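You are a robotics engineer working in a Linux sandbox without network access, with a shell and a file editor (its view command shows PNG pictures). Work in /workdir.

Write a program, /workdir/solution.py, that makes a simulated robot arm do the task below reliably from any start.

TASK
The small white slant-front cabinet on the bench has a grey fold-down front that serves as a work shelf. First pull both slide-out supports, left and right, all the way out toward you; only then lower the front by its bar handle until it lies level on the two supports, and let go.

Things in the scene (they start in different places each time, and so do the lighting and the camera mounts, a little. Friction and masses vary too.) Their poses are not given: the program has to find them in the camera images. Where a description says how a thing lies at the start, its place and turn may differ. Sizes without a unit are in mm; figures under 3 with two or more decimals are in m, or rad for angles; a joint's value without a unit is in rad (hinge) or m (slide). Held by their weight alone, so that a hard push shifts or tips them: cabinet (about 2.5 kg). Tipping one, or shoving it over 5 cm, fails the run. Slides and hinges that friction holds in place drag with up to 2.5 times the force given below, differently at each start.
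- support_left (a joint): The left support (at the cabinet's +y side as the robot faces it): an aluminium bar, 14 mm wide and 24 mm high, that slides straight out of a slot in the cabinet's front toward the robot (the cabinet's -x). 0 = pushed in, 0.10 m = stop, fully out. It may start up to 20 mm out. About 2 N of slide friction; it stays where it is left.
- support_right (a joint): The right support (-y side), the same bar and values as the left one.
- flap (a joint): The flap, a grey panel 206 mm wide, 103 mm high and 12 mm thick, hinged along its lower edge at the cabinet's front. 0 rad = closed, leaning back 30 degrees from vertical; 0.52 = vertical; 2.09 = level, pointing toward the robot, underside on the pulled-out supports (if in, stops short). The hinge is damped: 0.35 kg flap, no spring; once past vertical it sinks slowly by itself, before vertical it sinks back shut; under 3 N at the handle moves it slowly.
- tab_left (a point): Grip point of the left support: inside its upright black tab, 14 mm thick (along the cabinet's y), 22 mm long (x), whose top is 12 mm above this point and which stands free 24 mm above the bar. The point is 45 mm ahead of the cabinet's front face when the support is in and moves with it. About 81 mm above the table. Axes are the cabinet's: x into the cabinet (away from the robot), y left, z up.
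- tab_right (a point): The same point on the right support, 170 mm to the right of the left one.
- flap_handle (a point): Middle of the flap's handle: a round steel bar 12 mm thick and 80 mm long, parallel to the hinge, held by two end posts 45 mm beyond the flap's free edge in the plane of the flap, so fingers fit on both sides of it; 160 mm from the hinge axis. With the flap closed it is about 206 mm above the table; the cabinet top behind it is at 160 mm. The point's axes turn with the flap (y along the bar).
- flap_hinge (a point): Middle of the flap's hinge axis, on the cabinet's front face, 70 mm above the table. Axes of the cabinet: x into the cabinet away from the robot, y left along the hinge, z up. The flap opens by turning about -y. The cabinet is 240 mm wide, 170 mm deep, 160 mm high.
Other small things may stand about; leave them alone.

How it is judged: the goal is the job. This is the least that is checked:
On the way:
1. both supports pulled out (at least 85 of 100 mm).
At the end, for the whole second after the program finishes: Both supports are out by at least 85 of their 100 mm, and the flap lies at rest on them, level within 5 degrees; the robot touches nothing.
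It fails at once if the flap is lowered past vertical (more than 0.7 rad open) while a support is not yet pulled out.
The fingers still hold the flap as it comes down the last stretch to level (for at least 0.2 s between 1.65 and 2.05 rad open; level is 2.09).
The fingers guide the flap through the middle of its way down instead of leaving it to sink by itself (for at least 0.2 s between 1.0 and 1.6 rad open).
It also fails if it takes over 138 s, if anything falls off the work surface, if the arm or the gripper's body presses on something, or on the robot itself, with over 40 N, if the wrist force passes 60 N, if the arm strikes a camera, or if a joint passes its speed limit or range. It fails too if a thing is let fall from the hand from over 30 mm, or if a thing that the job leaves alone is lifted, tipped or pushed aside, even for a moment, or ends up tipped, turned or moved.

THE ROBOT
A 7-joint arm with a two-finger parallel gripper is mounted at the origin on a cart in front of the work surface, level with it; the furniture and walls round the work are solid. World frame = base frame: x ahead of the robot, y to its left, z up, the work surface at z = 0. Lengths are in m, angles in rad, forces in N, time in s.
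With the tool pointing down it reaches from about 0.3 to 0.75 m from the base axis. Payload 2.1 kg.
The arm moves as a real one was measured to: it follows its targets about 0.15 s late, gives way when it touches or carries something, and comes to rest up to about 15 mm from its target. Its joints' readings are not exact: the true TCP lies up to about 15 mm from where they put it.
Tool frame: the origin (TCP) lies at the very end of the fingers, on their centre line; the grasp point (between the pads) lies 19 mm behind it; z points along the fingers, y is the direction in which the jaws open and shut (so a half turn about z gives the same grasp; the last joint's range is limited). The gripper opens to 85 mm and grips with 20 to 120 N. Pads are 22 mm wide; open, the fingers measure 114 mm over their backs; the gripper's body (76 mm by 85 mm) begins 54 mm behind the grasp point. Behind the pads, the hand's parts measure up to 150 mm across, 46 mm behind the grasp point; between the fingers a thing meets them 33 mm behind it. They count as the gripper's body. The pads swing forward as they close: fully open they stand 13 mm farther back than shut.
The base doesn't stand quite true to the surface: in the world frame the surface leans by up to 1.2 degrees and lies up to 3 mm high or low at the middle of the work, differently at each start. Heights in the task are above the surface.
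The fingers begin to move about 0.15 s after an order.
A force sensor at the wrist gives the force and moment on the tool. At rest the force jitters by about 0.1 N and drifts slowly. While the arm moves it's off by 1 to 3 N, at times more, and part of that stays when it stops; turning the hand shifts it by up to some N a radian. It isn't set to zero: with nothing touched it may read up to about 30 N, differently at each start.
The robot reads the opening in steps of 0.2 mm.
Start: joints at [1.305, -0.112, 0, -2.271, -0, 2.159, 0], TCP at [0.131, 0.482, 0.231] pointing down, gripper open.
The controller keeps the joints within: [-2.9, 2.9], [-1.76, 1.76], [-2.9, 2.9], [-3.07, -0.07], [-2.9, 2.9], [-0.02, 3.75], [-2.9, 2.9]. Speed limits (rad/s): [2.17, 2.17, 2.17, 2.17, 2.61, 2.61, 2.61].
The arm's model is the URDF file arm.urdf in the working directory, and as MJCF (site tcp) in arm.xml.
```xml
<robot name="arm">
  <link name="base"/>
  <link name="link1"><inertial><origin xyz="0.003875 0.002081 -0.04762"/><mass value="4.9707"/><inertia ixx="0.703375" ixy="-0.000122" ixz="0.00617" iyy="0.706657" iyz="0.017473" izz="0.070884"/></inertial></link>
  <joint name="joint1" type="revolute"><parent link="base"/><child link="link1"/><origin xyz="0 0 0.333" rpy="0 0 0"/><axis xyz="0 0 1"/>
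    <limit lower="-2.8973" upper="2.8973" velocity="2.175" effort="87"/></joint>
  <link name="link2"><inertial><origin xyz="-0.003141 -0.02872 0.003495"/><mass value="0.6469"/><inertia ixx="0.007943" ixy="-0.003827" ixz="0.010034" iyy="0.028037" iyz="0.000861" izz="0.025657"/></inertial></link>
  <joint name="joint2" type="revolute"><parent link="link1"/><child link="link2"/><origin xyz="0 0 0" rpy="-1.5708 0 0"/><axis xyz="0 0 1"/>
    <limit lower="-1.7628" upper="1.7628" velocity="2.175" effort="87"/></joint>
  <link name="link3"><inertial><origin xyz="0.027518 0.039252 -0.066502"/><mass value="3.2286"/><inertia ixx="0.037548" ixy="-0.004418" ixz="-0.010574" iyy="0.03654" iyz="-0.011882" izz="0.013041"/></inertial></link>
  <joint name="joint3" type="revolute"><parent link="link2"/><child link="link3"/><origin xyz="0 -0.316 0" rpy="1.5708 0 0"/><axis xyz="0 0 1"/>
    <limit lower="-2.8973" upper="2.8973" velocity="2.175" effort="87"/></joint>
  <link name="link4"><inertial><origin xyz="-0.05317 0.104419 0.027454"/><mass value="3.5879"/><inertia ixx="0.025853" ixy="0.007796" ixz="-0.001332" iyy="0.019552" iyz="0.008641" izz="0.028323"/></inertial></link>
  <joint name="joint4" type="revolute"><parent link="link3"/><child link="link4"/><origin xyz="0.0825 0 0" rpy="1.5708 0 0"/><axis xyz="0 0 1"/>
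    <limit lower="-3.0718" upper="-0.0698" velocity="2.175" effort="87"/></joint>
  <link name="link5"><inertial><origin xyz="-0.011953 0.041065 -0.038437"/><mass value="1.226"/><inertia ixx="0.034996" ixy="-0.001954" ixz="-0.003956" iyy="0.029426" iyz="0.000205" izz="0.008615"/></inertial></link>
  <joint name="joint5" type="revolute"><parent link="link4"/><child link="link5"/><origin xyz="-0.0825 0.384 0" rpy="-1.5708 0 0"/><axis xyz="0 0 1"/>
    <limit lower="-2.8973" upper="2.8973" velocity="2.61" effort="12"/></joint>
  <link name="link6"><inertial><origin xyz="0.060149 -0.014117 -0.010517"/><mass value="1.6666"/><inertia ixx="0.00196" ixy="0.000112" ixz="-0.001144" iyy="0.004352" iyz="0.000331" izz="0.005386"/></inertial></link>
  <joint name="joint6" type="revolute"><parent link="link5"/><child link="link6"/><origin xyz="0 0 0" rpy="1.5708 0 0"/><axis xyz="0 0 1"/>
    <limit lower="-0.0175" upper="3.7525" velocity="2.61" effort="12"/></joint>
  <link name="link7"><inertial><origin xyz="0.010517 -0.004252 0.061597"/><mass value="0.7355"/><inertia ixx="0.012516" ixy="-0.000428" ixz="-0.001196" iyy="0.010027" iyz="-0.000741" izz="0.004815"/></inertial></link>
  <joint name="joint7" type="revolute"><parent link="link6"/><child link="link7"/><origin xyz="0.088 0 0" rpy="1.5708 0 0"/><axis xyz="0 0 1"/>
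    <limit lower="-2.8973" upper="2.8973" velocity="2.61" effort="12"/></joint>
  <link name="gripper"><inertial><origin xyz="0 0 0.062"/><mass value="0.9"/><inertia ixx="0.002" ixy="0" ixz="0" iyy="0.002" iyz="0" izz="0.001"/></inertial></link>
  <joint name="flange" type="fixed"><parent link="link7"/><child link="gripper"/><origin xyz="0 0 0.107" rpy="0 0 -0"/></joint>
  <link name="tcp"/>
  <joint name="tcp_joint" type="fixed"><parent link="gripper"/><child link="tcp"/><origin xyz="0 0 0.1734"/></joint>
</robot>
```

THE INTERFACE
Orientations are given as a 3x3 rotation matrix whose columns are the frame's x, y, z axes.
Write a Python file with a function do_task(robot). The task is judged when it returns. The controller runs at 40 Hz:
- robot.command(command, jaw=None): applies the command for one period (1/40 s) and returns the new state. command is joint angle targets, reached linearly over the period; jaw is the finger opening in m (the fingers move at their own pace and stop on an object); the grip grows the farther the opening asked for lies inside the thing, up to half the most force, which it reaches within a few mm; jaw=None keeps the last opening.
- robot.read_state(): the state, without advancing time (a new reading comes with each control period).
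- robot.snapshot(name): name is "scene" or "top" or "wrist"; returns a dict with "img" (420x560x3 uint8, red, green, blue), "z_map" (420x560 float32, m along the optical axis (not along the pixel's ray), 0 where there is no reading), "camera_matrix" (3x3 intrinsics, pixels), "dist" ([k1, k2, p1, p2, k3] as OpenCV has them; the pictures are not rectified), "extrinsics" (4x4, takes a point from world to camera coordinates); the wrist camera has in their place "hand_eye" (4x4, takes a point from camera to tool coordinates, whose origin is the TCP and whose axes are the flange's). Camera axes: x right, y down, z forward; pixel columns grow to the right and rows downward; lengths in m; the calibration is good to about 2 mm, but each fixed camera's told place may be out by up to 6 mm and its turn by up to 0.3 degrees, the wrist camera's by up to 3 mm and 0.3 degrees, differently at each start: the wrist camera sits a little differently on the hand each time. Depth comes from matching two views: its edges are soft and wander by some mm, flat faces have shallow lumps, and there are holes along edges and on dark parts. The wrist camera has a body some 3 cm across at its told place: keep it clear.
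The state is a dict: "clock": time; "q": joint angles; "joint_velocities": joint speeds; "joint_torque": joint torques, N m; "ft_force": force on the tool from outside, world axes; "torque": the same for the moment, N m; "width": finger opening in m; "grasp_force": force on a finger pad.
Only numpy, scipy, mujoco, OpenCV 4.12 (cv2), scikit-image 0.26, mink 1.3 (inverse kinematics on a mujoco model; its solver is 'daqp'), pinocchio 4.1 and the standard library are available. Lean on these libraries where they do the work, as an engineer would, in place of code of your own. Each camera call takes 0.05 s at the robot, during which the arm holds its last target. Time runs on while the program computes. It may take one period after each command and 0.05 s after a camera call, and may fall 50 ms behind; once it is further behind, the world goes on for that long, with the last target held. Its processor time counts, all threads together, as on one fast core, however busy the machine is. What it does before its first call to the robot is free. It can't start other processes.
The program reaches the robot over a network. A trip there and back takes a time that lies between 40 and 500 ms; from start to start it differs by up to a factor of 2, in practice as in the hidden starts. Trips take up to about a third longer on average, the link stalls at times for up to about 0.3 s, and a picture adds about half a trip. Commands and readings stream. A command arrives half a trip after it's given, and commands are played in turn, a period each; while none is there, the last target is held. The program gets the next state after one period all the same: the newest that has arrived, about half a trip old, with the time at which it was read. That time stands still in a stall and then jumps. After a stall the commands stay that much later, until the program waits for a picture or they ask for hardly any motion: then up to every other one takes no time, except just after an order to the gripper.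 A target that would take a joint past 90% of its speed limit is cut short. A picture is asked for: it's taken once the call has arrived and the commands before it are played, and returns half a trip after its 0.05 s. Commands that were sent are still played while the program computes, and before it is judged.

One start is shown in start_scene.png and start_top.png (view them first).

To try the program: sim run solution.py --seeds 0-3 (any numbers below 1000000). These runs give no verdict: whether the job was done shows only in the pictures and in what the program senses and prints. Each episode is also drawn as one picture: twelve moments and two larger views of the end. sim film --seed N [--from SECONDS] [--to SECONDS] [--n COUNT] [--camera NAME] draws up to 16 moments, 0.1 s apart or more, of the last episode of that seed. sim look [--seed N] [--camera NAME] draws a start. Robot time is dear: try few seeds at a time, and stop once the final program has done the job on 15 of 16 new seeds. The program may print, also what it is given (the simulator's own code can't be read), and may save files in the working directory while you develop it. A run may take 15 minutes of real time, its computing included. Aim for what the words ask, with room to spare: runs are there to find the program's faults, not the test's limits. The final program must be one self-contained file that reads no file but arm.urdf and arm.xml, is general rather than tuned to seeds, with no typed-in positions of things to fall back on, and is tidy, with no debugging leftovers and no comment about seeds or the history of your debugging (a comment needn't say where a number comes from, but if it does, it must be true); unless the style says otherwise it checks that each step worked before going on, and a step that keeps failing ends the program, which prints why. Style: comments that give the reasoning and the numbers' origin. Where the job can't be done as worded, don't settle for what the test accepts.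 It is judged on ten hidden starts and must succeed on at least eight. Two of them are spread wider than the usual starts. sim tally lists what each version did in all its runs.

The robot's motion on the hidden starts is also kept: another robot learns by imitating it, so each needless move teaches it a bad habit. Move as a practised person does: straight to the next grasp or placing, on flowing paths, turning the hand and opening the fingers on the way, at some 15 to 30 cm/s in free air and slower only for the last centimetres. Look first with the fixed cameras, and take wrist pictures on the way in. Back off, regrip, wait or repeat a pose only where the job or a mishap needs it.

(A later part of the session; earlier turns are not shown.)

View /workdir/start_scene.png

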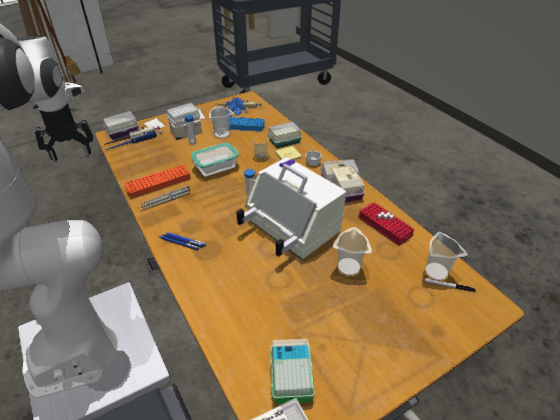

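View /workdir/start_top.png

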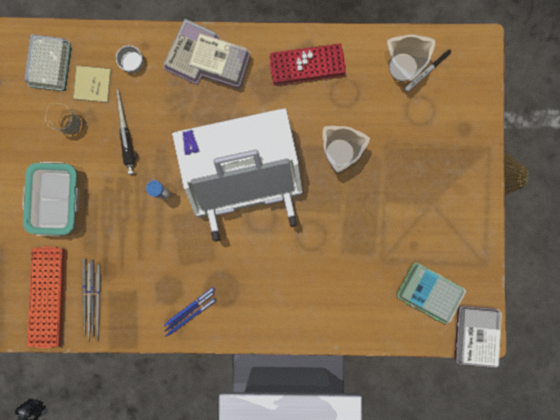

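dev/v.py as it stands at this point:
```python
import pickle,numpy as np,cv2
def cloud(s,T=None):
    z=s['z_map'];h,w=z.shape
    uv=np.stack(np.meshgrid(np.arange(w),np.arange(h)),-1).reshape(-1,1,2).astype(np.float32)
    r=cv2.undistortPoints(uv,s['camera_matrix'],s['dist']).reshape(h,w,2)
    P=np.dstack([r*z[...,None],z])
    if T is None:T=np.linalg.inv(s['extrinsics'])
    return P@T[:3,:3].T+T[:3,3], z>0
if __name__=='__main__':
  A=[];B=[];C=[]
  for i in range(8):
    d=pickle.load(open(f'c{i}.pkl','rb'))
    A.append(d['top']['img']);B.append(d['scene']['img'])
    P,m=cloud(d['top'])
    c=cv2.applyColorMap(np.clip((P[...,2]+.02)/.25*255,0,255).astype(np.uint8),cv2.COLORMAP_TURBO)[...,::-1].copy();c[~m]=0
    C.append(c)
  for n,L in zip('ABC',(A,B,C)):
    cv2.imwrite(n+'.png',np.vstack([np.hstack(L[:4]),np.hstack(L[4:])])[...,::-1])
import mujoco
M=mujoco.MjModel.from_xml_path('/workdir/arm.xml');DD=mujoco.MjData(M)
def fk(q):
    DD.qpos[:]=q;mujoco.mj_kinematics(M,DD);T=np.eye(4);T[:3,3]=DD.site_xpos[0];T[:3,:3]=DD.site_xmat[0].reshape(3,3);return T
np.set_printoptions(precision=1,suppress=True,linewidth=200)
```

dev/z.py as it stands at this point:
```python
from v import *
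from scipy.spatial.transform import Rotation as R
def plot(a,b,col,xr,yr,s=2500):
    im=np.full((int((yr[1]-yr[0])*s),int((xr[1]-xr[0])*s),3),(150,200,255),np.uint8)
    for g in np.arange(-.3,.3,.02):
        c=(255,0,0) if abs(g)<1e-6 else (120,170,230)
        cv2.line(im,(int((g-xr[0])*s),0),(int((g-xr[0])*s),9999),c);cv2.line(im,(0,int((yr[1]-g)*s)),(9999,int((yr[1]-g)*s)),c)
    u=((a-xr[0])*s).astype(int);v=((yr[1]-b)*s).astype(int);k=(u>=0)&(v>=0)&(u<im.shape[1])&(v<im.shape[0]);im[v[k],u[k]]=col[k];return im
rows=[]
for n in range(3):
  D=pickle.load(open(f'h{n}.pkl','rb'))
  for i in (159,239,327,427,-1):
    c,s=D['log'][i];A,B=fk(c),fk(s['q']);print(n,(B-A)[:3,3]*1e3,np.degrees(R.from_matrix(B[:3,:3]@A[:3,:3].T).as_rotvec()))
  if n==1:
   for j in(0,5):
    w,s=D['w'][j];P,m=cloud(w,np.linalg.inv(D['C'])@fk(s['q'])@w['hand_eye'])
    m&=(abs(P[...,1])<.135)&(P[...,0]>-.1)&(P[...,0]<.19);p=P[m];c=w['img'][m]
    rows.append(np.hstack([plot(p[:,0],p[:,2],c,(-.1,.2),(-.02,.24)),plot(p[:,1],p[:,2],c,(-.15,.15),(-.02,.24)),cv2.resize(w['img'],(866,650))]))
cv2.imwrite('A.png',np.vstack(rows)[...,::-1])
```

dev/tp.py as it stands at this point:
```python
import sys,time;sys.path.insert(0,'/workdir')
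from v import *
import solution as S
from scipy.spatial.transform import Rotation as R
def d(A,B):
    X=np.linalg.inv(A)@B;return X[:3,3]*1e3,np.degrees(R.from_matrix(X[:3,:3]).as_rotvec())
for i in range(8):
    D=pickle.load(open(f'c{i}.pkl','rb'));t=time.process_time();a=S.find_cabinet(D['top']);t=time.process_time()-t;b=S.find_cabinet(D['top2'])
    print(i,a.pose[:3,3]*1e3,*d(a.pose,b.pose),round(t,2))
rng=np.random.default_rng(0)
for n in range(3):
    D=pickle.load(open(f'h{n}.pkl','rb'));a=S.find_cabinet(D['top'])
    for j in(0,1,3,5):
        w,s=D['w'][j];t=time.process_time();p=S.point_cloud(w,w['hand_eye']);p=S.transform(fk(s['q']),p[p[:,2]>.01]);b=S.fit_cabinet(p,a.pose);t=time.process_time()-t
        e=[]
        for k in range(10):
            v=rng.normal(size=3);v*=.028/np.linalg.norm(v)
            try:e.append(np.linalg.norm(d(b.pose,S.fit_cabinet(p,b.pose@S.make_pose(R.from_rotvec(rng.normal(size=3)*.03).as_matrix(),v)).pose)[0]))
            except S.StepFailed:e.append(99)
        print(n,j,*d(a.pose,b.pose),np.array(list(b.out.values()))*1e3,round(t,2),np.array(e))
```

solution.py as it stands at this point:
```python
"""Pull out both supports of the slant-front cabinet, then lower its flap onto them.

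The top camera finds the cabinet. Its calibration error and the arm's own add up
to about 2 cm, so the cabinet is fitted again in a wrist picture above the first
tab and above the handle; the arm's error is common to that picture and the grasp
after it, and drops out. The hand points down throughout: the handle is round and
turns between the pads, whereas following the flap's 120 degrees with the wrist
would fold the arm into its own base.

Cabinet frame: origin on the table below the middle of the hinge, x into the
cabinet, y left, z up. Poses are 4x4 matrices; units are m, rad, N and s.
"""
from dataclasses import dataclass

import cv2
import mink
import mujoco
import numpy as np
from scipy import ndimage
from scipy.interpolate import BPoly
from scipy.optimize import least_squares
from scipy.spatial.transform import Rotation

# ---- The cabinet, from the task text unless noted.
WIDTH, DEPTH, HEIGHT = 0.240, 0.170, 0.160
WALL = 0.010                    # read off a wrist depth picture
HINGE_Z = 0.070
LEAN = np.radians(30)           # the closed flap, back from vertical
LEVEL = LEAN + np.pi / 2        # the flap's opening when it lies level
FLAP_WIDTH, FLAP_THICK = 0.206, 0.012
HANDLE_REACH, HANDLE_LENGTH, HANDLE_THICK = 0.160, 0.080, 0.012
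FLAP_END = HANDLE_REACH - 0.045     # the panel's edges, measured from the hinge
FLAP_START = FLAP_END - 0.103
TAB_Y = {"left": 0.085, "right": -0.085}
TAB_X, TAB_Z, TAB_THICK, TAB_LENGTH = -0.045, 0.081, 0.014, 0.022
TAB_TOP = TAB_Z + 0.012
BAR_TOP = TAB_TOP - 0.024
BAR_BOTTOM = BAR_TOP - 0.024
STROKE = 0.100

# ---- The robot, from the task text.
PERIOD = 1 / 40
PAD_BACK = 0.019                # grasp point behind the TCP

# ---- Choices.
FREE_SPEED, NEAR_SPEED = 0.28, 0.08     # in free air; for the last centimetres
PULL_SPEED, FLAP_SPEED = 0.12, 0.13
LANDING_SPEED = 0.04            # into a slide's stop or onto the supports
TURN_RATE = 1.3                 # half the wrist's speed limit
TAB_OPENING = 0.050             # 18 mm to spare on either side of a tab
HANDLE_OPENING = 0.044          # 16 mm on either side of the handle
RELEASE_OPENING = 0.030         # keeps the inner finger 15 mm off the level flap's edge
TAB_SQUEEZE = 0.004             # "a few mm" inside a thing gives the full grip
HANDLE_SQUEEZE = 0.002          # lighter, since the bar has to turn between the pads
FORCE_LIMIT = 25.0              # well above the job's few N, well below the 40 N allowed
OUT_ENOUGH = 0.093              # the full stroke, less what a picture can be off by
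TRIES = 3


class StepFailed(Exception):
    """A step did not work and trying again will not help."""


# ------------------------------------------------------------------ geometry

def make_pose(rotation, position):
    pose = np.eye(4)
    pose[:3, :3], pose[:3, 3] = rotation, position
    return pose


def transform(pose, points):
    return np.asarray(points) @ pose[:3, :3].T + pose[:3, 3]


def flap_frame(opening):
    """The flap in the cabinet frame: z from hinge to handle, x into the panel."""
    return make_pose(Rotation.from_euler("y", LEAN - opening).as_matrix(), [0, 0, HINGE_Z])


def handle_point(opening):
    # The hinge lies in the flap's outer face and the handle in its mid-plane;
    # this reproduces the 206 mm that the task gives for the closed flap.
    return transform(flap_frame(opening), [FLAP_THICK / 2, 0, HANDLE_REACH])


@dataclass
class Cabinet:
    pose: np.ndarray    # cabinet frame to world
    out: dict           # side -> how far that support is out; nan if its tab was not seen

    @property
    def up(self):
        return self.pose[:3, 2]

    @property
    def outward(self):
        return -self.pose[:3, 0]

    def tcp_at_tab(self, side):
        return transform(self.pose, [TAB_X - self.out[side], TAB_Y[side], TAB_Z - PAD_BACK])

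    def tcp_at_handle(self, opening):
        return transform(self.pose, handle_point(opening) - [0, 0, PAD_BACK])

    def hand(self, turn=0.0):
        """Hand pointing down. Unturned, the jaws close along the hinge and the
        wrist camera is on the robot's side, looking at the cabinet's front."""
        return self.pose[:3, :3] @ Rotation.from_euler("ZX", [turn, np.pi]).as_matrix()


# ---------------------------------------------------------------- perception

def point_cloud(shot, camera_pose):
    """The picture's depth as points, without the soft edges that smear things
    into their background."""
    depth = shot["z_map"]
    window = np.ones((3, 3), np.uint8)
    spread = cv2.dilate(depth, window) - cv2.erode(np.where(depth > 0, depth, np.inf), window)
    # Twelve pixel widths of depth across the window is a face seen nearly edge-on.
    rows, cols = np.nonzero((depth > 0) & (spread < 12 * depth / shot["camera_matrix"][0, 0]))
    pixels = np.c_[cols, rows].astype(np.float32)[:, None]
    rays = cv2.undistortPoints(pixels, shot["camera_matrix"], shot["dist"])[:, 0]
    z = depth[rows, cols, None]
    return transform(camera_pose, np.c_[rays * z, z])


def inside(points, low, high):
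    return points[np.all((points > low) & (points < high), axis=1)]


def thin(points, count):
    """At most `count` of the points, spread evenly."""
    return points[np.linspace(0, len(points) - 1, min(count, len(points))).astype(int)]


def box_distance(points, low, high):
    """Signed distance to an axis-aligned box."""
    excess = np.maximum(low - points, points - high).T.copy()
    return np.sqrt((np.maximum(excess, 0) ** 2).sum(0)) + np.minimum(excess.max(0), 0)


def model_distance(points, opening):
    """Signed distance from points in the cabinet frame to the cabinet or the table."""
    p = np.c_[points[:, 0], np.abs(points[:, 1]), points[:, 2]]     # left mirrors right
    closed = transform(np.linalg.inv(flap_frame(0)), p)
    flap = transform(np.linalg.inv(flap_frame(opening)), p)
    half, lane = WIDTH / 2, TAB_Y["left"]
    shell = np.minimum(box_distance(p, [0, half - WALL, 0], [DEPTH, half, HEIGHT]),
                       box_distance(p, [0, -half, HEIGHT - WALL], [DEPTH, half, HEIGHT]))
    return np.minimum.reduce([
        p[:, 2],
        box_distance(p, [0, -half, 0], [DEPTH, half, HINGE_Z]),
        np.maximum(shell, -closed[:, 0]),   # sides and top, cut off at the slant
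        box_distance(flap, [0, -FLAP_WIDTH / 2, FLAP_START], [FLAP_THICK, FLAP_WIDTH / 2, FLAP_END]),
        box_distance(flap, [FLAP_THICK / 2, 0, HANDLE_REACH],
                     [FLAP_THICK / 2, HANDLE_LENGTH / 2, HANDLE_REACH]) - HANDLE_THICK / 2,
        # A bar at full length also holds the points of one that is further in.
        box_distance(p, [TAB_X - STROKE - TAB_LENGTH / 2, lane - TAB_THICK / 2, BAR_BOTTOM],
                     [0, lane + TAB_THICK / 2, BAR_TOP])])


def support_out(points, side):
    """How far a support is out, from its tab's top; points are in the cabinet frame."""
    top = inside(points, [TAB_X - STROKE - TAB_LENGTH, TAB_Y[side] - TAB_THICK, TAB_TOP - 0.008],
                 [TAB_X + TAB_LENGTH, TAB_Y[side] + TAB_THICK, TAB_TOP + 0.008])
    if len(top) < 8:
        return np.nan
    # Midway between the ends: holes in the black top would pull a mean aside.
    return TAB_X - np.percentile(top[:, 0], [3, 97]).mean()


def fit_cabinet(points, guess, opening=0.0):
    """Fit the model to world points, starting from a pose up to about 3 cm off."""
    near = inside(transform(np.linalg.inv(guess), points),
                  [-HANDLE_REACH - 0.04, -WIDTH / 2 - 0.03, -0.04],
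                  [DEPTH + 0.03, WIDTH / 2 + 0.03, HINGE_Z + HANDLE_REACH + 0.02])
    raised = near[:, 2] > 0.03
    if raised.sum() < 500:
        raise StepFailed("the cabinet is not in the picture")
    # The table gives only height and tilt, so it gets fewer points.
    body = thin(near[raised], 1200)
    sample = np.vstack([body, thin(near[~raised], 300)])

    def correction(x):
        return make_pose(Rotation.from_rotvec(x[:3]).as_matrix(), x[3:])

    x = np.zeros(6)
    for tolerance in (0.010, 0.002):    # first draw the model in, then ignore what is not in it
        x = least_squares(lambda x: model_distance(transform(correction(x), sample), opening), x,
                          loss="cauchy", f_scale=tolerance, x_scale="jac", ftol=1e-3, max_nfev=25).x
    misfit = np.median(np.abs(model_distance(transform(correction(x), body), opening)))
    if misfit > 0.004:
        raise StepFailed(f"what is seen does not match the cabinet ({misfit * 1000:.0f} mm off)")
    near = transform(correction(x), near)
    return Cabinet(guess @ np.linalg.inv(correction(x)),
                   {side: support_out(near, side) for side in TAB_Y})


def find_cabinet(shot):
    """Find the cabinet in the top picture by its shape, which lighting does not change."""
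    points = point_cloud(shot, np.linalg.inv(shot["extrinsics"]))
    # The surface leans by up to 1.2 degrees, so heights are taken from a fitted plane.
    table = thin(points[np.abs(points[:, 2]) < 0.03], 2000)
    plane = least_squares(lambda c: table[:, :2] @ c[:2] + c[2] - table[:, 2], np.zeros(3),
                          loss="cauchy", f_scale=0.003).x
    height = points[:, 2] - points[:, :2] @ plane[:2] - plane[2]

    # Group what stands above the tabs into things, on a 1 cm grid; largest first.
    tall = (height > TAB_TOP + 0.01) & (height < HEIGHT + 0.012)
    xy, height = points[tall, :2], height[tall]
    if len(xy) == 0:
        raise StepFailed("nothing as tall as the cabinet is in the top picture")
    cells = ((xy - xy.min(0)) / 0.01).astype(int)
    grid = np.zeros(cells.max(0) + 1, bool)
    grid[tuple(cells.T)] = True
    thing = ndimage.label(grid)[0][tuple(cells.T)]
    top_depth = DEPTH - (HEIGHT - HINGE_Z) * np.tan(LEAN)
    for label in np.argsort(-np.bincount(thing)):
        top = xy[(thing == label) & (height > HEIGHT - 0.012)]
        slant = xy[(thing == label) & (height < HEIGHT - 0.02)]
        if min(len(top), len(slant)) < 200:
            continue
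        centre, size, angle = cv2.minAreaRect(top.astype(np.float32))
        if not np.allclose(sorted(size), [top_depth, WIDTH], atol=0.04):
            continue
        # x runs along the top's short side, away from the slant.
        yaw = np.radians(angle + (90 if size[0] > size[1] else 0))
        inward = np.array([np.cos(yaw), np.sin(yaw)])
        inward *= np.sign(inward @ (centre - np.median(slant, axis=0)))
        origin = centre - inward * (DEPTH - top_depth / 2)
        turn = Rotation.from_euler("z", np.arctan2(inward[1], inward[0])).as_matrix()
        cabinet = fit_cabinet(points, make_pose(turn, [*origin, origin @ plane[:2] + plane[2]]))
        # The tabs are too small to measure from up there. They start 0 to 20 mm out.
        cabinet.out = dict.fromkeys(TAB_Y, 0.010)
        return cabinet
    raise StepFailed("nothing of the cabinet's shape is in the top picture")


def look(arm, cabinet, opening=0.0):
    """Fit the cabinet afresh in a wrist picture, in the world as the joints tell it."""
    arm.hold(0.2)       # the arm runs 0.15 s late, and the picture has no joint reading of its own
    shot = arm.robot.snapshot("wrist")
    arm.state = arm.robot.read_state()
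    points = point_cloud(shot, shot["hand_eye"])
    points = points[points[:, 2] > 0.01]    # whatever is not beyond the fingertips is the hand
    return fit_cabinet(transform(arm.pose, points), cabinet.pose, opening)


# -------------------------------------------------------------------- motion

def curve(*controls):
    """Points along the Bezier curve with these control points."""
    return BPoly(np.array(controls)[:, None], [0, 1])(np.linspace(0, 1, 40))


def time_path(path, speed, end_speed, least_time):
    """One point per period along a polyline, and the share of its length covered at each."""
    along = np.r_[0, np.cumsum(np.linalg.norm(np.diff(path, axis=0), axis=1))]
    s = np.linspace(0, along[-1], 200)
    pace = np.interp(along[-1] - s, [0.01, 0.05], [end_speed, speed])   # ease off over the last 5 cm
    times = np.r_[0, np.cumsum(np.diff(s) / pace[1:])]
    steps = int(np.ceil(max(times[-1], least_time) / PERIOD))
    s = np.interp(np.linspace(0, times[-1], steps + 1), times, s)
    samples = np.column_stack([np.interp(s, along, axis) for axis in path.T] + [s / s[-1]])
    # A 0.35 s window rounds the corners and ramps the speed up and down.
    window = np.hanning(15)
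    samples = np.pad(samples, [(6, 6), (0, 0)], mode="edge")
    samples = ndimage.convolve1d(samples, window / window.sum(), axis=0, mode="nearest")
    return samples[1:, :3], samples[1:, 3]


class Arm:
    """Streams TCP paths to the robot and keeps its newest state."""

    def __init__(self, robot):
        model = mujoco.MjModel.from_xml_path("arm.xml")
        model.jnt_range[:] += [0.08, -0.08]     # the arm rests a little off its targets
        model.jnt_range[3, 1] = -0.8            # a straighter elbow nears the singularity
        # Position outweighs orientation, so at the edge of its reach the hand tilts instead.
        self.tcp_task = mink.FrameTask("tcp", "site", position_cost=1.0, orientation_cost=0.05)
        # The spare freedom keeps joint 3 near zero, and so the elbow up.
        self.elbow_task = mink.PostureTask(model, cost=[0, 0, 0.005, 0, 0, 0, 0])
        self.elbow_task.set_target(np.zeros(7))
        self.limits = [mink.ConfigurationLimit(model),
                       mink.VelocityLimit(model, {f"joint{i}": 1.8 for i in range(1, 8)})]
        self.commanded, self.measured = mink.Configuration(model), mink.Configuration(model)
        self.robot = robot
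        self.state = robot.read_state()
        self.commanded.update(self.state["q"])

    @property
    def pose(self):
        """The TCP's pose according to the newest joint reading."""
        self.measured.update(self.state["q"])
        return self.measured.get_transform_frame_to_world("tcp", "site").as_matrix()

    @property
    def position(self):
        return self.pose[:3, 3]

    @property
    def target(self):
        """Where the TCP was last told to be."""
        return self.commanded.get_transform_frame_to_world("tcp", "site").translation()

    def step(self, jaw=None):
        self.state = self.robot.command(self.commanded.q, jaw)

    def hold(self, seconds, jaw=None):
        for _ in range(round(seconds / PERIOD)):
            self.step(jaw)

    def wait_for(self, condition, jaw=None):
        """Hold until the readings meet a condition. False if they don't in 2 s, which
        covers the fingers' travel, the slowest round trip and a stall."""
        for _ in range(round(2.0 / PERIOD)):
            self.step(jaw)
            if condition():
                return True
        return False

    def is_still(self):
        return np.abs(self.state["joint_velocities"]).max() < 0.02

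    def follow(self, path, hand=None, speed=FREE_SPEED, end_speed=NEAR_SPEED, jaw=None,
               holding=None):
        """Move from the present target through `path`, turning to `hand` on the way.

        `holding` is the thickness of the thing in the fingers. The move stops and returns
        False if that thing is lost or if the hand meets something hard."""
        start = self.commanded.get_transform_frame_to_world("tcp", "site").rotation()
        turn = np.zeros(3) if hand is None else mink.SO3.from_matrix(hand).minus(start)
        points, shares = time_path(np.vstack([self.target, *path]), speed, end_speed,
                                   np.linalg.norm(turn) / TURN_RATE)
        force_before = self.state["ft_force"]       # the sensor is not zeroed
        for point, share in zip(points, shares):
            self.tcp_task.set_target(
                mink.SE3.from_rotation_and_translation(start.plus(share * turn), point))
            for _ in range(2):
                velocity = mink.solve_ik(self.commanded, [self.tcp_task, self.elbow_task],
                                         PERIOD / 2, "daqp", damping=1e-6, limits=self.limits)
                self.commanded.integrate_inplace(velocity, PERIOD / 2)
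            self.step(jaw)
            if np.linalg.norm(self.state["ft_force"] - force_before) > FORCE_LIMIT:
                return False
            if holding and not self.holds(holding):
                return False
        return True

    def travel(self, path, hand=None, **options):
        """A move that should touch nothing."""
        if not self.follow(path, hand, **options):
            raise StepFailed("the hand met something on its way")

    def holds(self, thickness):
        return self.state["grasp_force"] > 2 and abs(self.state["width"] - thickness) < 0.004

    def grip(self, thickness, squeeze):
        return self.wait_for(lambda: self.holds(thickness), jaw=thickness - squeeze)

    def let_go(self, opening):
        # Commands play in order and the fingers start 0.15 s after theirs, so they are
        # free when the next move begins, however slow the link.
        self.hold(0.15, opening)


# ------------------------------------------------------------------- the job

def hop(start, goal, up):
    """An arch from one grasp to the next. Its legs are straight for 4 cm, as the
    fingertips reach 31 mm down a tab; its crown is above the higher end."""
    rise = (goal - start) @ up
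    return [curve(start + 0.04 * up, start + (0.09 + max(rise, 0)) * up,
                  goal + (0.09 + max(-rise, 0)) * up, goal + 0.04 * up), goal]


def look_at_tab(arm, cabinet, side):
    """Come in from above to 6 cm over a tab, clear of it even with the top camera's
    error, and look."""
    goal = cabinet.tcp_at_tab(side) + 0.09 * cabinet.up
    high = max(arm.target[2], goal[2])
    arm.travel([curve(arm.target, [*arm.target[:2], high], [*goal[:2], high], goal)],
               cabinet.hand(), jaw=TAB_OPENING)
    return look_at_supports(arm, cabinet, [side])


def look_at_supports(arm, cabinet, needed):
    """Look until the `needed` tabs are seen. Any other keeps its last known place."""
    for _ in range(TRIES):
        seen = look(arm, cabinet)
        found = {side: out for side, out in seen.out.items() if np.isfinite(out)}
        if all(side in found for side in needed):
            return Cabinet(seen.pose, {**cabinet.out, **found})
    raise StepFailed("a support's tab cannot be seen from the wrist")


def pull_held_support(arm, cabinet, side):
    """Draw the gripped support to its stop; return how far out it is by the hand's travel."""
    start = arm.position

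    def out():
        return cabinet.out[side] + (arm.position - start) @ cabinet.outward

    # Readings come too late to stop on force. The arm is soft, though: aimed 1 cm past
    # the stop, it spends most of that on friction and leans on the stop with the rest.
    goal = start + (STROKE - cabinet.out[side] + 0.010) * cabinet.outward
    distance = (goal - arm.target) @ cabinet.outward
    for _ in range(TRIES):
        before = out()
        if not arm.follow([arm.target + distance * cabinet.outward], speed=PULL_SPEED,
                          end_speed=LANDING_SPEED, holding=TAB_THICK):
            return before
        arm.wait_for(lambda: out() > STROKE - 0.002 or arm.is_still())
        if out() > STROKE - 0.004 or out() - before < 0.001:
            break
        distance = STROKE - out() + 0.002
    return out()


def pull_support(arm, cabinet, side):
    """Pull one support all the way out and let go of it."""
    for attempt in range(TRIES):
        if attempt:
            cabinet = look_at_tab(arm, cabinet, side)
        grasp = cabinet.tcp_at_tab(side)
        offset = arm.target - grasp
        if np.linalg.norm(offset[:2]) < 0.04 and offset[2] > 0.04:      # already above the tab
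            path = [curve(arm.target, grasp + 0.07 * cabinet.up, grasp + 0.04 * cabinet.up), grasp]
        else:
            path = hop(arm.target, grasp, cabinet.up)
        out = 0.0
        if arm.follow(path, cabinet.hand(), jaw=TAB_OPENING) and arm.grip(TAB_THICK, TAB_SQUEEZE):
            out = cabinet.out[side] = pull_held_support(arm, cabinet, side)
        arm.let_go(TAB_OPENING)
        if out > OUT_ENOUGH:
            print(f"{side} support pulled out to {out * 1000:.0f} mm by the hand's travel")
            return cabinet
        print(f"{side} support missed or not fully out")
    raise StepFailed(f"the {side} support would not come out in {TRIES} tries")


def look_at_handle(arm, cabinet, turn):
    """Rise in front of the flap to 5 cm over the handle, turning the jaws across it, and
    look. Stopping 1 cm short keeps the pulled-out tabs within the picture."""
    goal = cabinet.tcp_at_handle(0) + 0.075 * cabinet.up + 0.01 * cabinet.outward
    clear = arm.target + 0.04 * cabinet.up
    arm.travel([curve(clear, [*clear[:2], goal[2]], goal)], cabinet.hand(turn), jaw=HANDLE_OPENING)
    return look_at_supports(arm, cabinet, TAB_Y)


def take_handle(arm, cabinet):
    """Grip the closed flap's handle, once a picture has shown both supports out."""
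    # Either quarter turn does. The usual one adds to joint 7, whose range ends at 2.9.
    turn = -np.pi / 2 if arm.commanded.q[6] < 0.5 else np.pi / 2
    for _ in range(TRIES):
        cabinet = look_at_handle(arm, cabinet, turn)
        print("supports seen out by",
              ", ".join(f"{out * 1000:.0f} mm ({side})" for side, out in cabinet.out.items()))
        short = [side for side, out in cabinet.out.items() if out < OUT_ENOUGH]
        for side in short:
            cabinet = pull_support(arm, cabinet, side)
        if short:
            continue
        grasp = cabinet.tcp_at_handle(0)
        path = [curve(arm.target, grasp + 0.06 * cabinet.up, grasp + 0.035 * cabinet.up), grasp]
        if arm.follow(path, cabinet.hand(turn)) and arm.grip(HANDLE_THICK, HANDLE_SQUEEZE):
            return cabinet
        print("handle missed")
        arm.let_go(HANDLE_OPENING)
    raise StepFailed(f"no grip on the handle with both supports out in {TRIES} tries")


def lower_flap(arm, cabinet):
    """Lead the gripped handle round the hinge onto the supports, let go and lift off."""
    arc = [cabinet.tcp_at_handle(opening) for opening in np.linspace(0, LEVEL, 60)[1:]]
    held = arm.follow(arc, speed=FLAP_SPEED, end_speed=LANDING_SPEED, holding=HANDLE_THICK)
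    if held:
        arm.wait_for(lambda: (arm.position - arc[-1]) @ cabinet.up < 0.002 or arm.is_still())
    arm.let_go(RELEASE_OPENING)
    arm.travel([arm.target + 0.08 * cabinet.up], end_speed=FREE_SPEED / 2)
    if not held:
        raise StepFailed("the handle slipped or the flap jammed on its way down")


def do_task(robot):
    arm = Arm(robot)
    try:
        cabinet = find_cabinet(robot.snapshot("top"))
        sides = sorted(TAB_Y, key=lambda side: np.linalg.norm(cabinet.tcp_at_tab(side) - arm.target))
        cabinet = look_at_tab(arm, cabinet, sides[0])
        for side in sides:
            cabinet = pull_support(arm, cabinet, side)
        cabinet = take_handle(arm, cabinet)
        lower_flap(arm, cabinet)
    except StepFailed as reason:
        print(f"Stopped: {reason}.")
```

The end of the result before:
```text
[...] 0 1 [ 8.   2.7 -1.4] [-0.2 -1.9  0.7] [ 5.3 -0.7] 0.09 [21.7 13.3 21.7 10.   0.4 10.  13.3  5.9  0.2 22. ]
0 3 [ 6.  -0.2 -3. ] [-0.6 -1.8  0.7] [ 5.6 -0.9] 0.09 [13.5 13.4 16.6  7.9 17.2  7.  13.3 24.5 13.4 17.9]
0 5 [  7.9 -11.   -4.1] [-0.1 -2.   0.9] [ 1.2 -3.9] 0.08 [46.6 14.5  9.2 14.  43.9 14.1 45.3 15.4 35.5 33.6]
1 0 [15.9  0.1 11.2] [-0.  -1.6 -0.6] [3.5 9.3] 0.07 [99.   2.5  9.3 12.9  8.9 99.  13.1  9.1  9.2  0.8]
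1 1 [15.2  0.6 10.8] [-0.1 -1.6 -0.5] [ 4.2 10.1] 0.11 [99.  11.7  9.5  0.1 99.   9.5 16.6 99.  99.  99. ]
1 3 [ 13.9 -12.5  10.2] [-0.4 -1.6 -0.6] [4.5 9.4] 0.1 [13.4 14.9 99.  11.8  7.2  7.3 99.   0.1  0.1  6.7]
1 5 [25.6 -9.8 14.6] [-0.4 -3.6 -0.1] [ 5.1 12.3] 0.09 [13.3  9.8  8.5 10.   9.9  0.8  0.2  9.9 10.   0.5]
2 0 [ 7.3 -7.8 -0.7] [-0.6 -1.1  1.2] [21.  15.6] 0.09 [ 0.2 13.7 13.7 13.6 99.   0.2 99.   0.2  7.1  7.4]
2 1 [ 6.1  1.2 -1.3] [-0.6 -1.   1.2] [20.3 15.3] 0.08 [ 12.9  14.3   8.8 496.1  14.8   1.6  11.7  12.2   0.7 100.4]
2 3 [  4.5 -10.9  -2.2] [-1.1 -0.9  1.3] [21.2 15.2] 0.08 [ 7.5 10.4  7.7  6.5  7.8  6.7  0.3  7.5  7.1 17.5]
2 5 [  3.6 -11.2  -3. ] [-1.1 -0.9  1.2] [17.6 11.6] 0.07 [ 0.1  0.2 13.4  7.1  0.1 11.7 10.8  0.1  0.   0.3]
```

```bash
cd /workdir; cat > dev/edit.py <<'E'
s=open('solution.py').read()
a=s.index('def box_distance');b=s.index('# -------------------------------------------------------------------- motion')
s=s[:a]+'''def fit_linear(inputs, values, what):
    """Slopes and offset of values = inputs @ slopes + offset, ignoring what lies
    more than a few mm off, such as clutter."""
    if len(values) < 100:
        raise StepFailed(f"{what} is not in the picture")
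    design, values = thin(np.c_[inputs, np.ones(len(values))], 1500), thin(values, 1500)
    fit = np.r_[np.zeros(design.shape[1] - 1), np.median(values)]
    for tolerance in (0.005, 0.0015):
        fit = least_squares(lambda c: design @ c - values, fit, jac=lambda c: design.copy(),
                            loss="cauchy", f_scale=tolerance).x
    if np.median(np.abs(design @ fit - values)) > 0.005:
        raise StepFailed(f"{what} does not look flat")
    return fit


def stand_on_table(points, frame):
    """The frame, shifted and tilted so that the table is its z = 0."""
    table = inside(to_frame(frame, points), [-np.inf, -np.inf, -0.04], [np.inf, np.inf, 0.04])
    slope_x, slope_y, height = fit_linear(table[:, :2], table[:, 2], "the table")
    return frame @ make_pose(Rotation.from_rotvec([slope_y, -slope_x, 0]).as_matrix(), [0, 0, height])


def middle(values):
    """Midway between the ends: holes and uneven sampling would pull a mean aside."""
    return np.percentile(values, [3, 97]).mean() if len(values) >= 8 else np.nan


def find_cabinet(shot):
    """Find the cabinet in the top picture by its shape, which lighting does not change."""
    points = point_cloud(shot, np.linalg.inv(shot["extrinsics"]))
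    table = stand_on_table(points, np.eye(4))
    tall = inside(to_frame(table, points), [-np.inf, -np.inf, TAB_TOP + 0.01],
                  [np.inf, np.inf, HEIGHT + 0.012])
    if len(tall) == 0:
        raise StepFailed("nothing as tall as the cabinet is in the top picture")

    # Group the tall points into things on a 1 cm grid, and try the largest first.
    cells = ((tall - tall.min(0))[:, :2] / 0.01).astype(int)
    grid = np.zeros(cells.max(0) + 1, bool)
    grid[tuple(cells.T)] = True
    thing = ndimage.label(grid)[0][tuple(cells.T)]
    top_from = HEIGHT - 0.012       # room for the depth noise; takes in a strip of the slant
    top_depth = DEPTH - slant_x(top_from)
    for label in np.argsort(-np.bincount(thing)):
        top = tall[(thing == label) & (tall[:, 2] > top_from), :2]
        slant = tall[(thing == label) & (tall[:, 2] < top_from), :2]
        if min(len(top), len(slant)) < 200:
            continue
        centre, size, angle = cv2.minAreaRect(top.astype(np.float32))
        if not np.allclose(sorted(size), [top_depth, WIDTH], atol=0.04):
            continue
        # x runs along the top's short side, away from the slant.
        yaw = np.radians(angle + (90 if size[0] > size[1] else 0))
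        if (centre - np.median(slant, axis=0)) @ [np.cos(yaw), np.sin(yaw)] < 0:
            yaw += np.pi
        pose = table @ planar_pose(*centre, yaw) @ planar_pose(x=top_depth / 2 - DEPTH)
        # The tabs are too small to measure from up there. They start 0 to 20 mm out.
        return Cabinet(pose, dict.fromkeys(TAB_Y, 0.010))
    raise StepFailed("nothing of the cabinet's shape is in the top picture")


def measure_cabinet(points, guess):
    """The closed cabinet in a wrist picture's points, given its pose to about 3 cm."""
    pose = stand_on_table(points, guess)

    # The flap, between the tabs' tops and the cabinet's top, gives distance and turn.
    flap = inside(to_frame(pose, points), [-0.03, -FLAP_WIDTH / 2, TAB_TOP + 0.007],
                  [0.09, FLAP_WIDTH / 2, HEIGHT - 0.010])
    skew, distance = fit_linear(flap[:, 1], flap[:, 0] - slant_x(flap[:, 2]), "the closed flap")
    pose = pose @ planar_pose(x=distance, yaw=-np.arctan(skew))

    # Only the supports stand this high just before the front; they give the sideways place.
    local = to_frame(pose, points)
    shifts = [middle(inside(local, [TAB_X - TAB_LENGTH, y - 0.045, BAR_TOP - 0.005],
                            [-0.015, y + 0.045, TAB_TOP + 0.005])[:, 1]) - y for y in TAB_Y.values()]
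    shifts = [shift for shift in shifts if np.isfinite(shift)]
    if not shifts or np.ptp(shifts) > 0.010:
        raise StepFailed("the supports are not where the cabinet should have them")
    pose = pose @ planar_pose(y=np.mean(shifts))

    # A tab's top tells how far its support is out.
    local = to_frame(pose, points)
    return Cabinet(pose, {
        side: TAB_X - middle(inside(local, [TAB_X - STROKE - TAB_LENGTH, y - TAB_THICK, TAB_TOP - 0.008],
                                    [TAB_X + TAB_LENGTH, y + TAB_THICK, TAB_TOP + 0.008])[:, 0])
        for side, y in TAB_Y.items()})


def wrist_points(arm):
    """A wrist picture as points, in the world as the joint readings tell it."""
    arm.hold(0.2)       # the arm runs 0.15 s late, and a picture has no joint reading of its own
    shot = arm.robot.snapshot("wrist")
    arm.state = arm.robot.read_state()
    points = point_cloud(shot, shot["hand_eye"])
    # Whatever is not beyond the fingertips is the hand itself.
    return transform(arm.pose, points[points[:, 2] > 0.01])


'''+s[b:]
s=s.replace('''def flap_frame(opening):
    """The flap in the cabinet frame: z from hinge to handle, x into the panel."""
    return make_pose(Rotation.from_euler("y", LEAN - opening).as_matrix(), [0, 0, HINGE_Z])
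''','''def to_frame(pose, points):
    return (points - pose[:3, 3]) @ pose[:3, :3]


def slant_x(z):
    """How far behind the hinge the closed flap's face is at height z."""
    return (z - HINGE_Z) * np.tan(LEAN)
''').replace('''    return transform(flap_frame(opening), [FLAP_THICK / 2, 0, HANDLE_REACH])''','''    swing = Rotation.from_euler("y", LEAN - opening)
    return swing.apply([FLAP_THICK / 2, 0, HANDLE_REACH]) + [0, 0, HINGE_Z]''').replace('''def transform(''','''def planar_pose(x=0.0, y=0.0, yaw=0.0):
    return make_pose(Rotation.from_euler("z", yaw).as_matrix(), [x, y, 0])


def transform(''').replace("seen = look(arm, cabinet)","seen = measure_cabinet(wrist_points(arm), cabinet.pose)")
s=s.replace('WALL = 0.010                    # read off a wrist depth picture\n','').replace('BAR_BOTTOM = BAR_TOP - 0.024\n','').replace('HANDLE_REACH, HANDLE_LENGTH, HANDLE_THICK = 0.160, 0.080, 0.012','HANDLE_REACH, HANDLE_THICK = 0.160, 0.012')
open('solution.py','w').write(s)
E
python dev/edit.py; cd dev; sed -i s/fit_cabinet/measure_cabinet/g tp.py; OMP_NUM_THREADS=1 OPENBLAS_NUM_THREADS=1 python tp.py
```

```text
0 [ 510.9 -134.1    9.3] [-0.2 -2.8  0.3] [-0.1 -0.1  0.4] 0.06
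1 [622.2  32.3  -4. ] [1.6 0.2 0.2] [-0.   0.1 -0.8] 0.05
2 [560.2 -35.5   6.8] [-1.7 -0.9  0.2] [ 0. -0.  1.] 0.05
3 [535.8  38.5  -1.8] [ 0.7  0.5 -0.1] [ 0.  -0.  -1.7] 0.05
4 [545.8  -1.4  -3.5] [-0.9  1.8  0.1] [-0.1 -0.  -0.6] 0.05
5 [516.3 108.2  -3.3] [ 0.7 -0.2  0.2] [0.  0.1 0.3] 0.05
6 [613.   32.9   0.1] [-0.7  3.2  0.4] [-0.  -0.  -1.9] 0.05
7 [557.   -0.6  -2.6] [-1.6 -3.2 -0.3] [-0.  -0.   1.2] 0.05
0 0 [13.9 -0.5 -0.1] [-0.4 -1.5  0.1] [18.7 12.8] 0.07 [0.1 0.2 0.1 0.2 0.1 0.1 0.1 0.2 0.2 0.1]
0 1 [13.3  0.2 -0.4] [-0.4 -1.5  0.2] [18.6 12.8] 0.09 [99.   0.1  0.1  0.1  0.2  0.1  0.1 99.   0.   0.1]
0 3 [11.3 -6.2 -2. ] [-0.8 -1.4  0. ] [19.1 12.4] 0.07 [0.  0.1 0.1 0.1 0.2 0.1 0.1 0.1 0.1 0.1]
0 5 [12.4 -6.9 -3.1] [-0.4 -1.7  0.2] [14.   8.5] 0.07 [99.   0.1  0.   0.1 99.   0.1 99.   0.1 99.  99. ]
1 0 [19.7 -6.3 11.9] [-0.2 -1.5 -0. ] [3.5 9.6] 0.07 [0.1 0.1 0.2 0.2 0.2 0.1 0.2 0.1 0.1 0.1]
1 1 [18.9 -6.2 11.3] [-0.2 -1.5  0. ] [ 4.3 10.1] 0.08 [0.  0.2 0.2 0.1 0.2 0.2 0.2 0.  0.  0.2]
1 3 [ 17.8 -12.1  10.8] [-0.5 -1.5 -0.2] [4.7 9.4] 0.08 [0.1 0.3 0.1 0.1 0.4 0.4 0.4 0.1 0.2 0.2]
1 5 [ 21.9 -10.8   9.7] [-0.4 -1.6 -0. ] [0.9 6.7] 0.07 [0.  0.1 0.  0.2 0.1 0.  0.1 0.1 0.1 0.1]
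2 0 [10.7 -4.5 -1.1] [-0.4 -1.1  1. ] [20.6 15.2] 0.07 [0.2 0.1 0.1 0.1 0.2 0.1 0.2 0.  0.2 0.1]
2 1 [10.1 -4.1 -1.5] [-0.4 -1.1  1. ] [20.2 15.3] 0.07 [0.2 0.1 0.1 0.  0.2 0.  0.4 0.2 0.1 0.1]
2 3 [  8.1 -10.   -2.5] [-0.8 -0.9  1. ] [21.1 14.9] 0.07 [0.2 0.1 0.3 0.1 0.2 0.1 0.1 0.1 0.1 0.1]
2 5 [  7.4 -10.6  -3.1] [-0.8 -0.9  0.9] [17.6 11.4] 0.07 [0.1 0.1 0.2 0.1 0.1 0.2 0.1 0.  0.1 0.2]
```

```bash
cd /workdir/dev; sed -i 's/except S.StepFailed:e.append(99)/except S.StepFailed as x:e.append(99);print("   ",x,v*1e3)/' tp.py; OMP_NUM_THREADS=1 python tp.py | grep "^   "
cat > z.py <<'E'
import sys;sys.path.insert(0,'/workdir')
from v import *
import solution as S
rows=[]
for n in range(3):
    D=pickle.load(open(f'h{n}.pkl','rb'));a=S.find_cabinet(D['top']);r=[]
    for j in(1,3,5):
        w,s=D['w'][j];p0=S.point_cloud(w,w['hand_eye']);p=S.transform(fk(s['q']),p0[p0[:,2]>.01]);b=S.measure_cabinet(p,a.pose);l=S.to_frame(b.pose,p)
        h=s['width']/2
        print(n,j,[round((np.median(S.inside(p0,[-.008,g*h-.006,-.035],[.008,g*h+.006,-.008])[:,1])-g*h)*1e3,1) for g in(1,-1)])
        for y in(.085,-.085):
            im=np.full((400,360,3),255,np.uint8);q=S.inside(l,[-.09,y-.02,.05],[0,y+.02,.1])
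            for g in range(0,400,40):im[g]=200;im[:,min(g,359)]=200
            for x in q:cv2.circle(im,(int((x[0]+.09)*4000),int((.1-x[2])*4000)),1,(0,0,0),-1);cv2.circle(im,(int((x[0]+.09)*4000),int(320+(x[1]-y)*4000)),1,(0,0,255*int(x[2]>.085)),-1)
            r.append(im)
    rows.append(np.hstack(r))
cv2.imwrite('A.png',np.vstack(rows))
E
python z.py
```

View /workdir/dev/A.png

```text
    the supports are not where the cabinet should have them [ -5.7 -15.3  22.7]
    the supports are not where the cabinet should have them [ -3.3 -21.6  17.5]
    the supports are not where the cabinet should have them [ -4.7 -23.8  14. ]
    the supports are not where the cabinet should have them [ 23.7 -14.    4.8]
    the supports are not where the cabinet should have them [ -0.2 -15.2 -23.5]
    the supports are not where the cabinet should have them [-10.1 -21.4 -14.9]
    the supports are not where the cabinet should have them [-14.2 -13.4 -20. ]
0 1 [np.float64(5.8), np.float64(-1.7)]
0 3 [np.float64(2.1), np.float64(-1.8)]
0 5 [np.float64(5.7), np.float64(-1.6)]
1 1 [np.float64(nan), np.float64(1.4)]
1 3 [np.float64(1.0), np.float64(1.4)]
1 5 [np.float64(nan), np.float64(1.5)]
2 1 [np.float64(nan), np.float64(-1.1)]
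2 3 [np.float64(nan), np.float64(-1.1)]
2 5 [np.float64(2.0), np.float64(-1.0)]
numpy/_core/fromnumeric.py:3860: RuntimeWarning: Mean of empty slice.
  return _methods._mean(a, axis=axis, dtype=dtype,
numpy/_core/_methods.py:144: RuntimeWarning: invalid value encountered in scalar divide
  ret = ret.dtype.type(ret / rcount)
```

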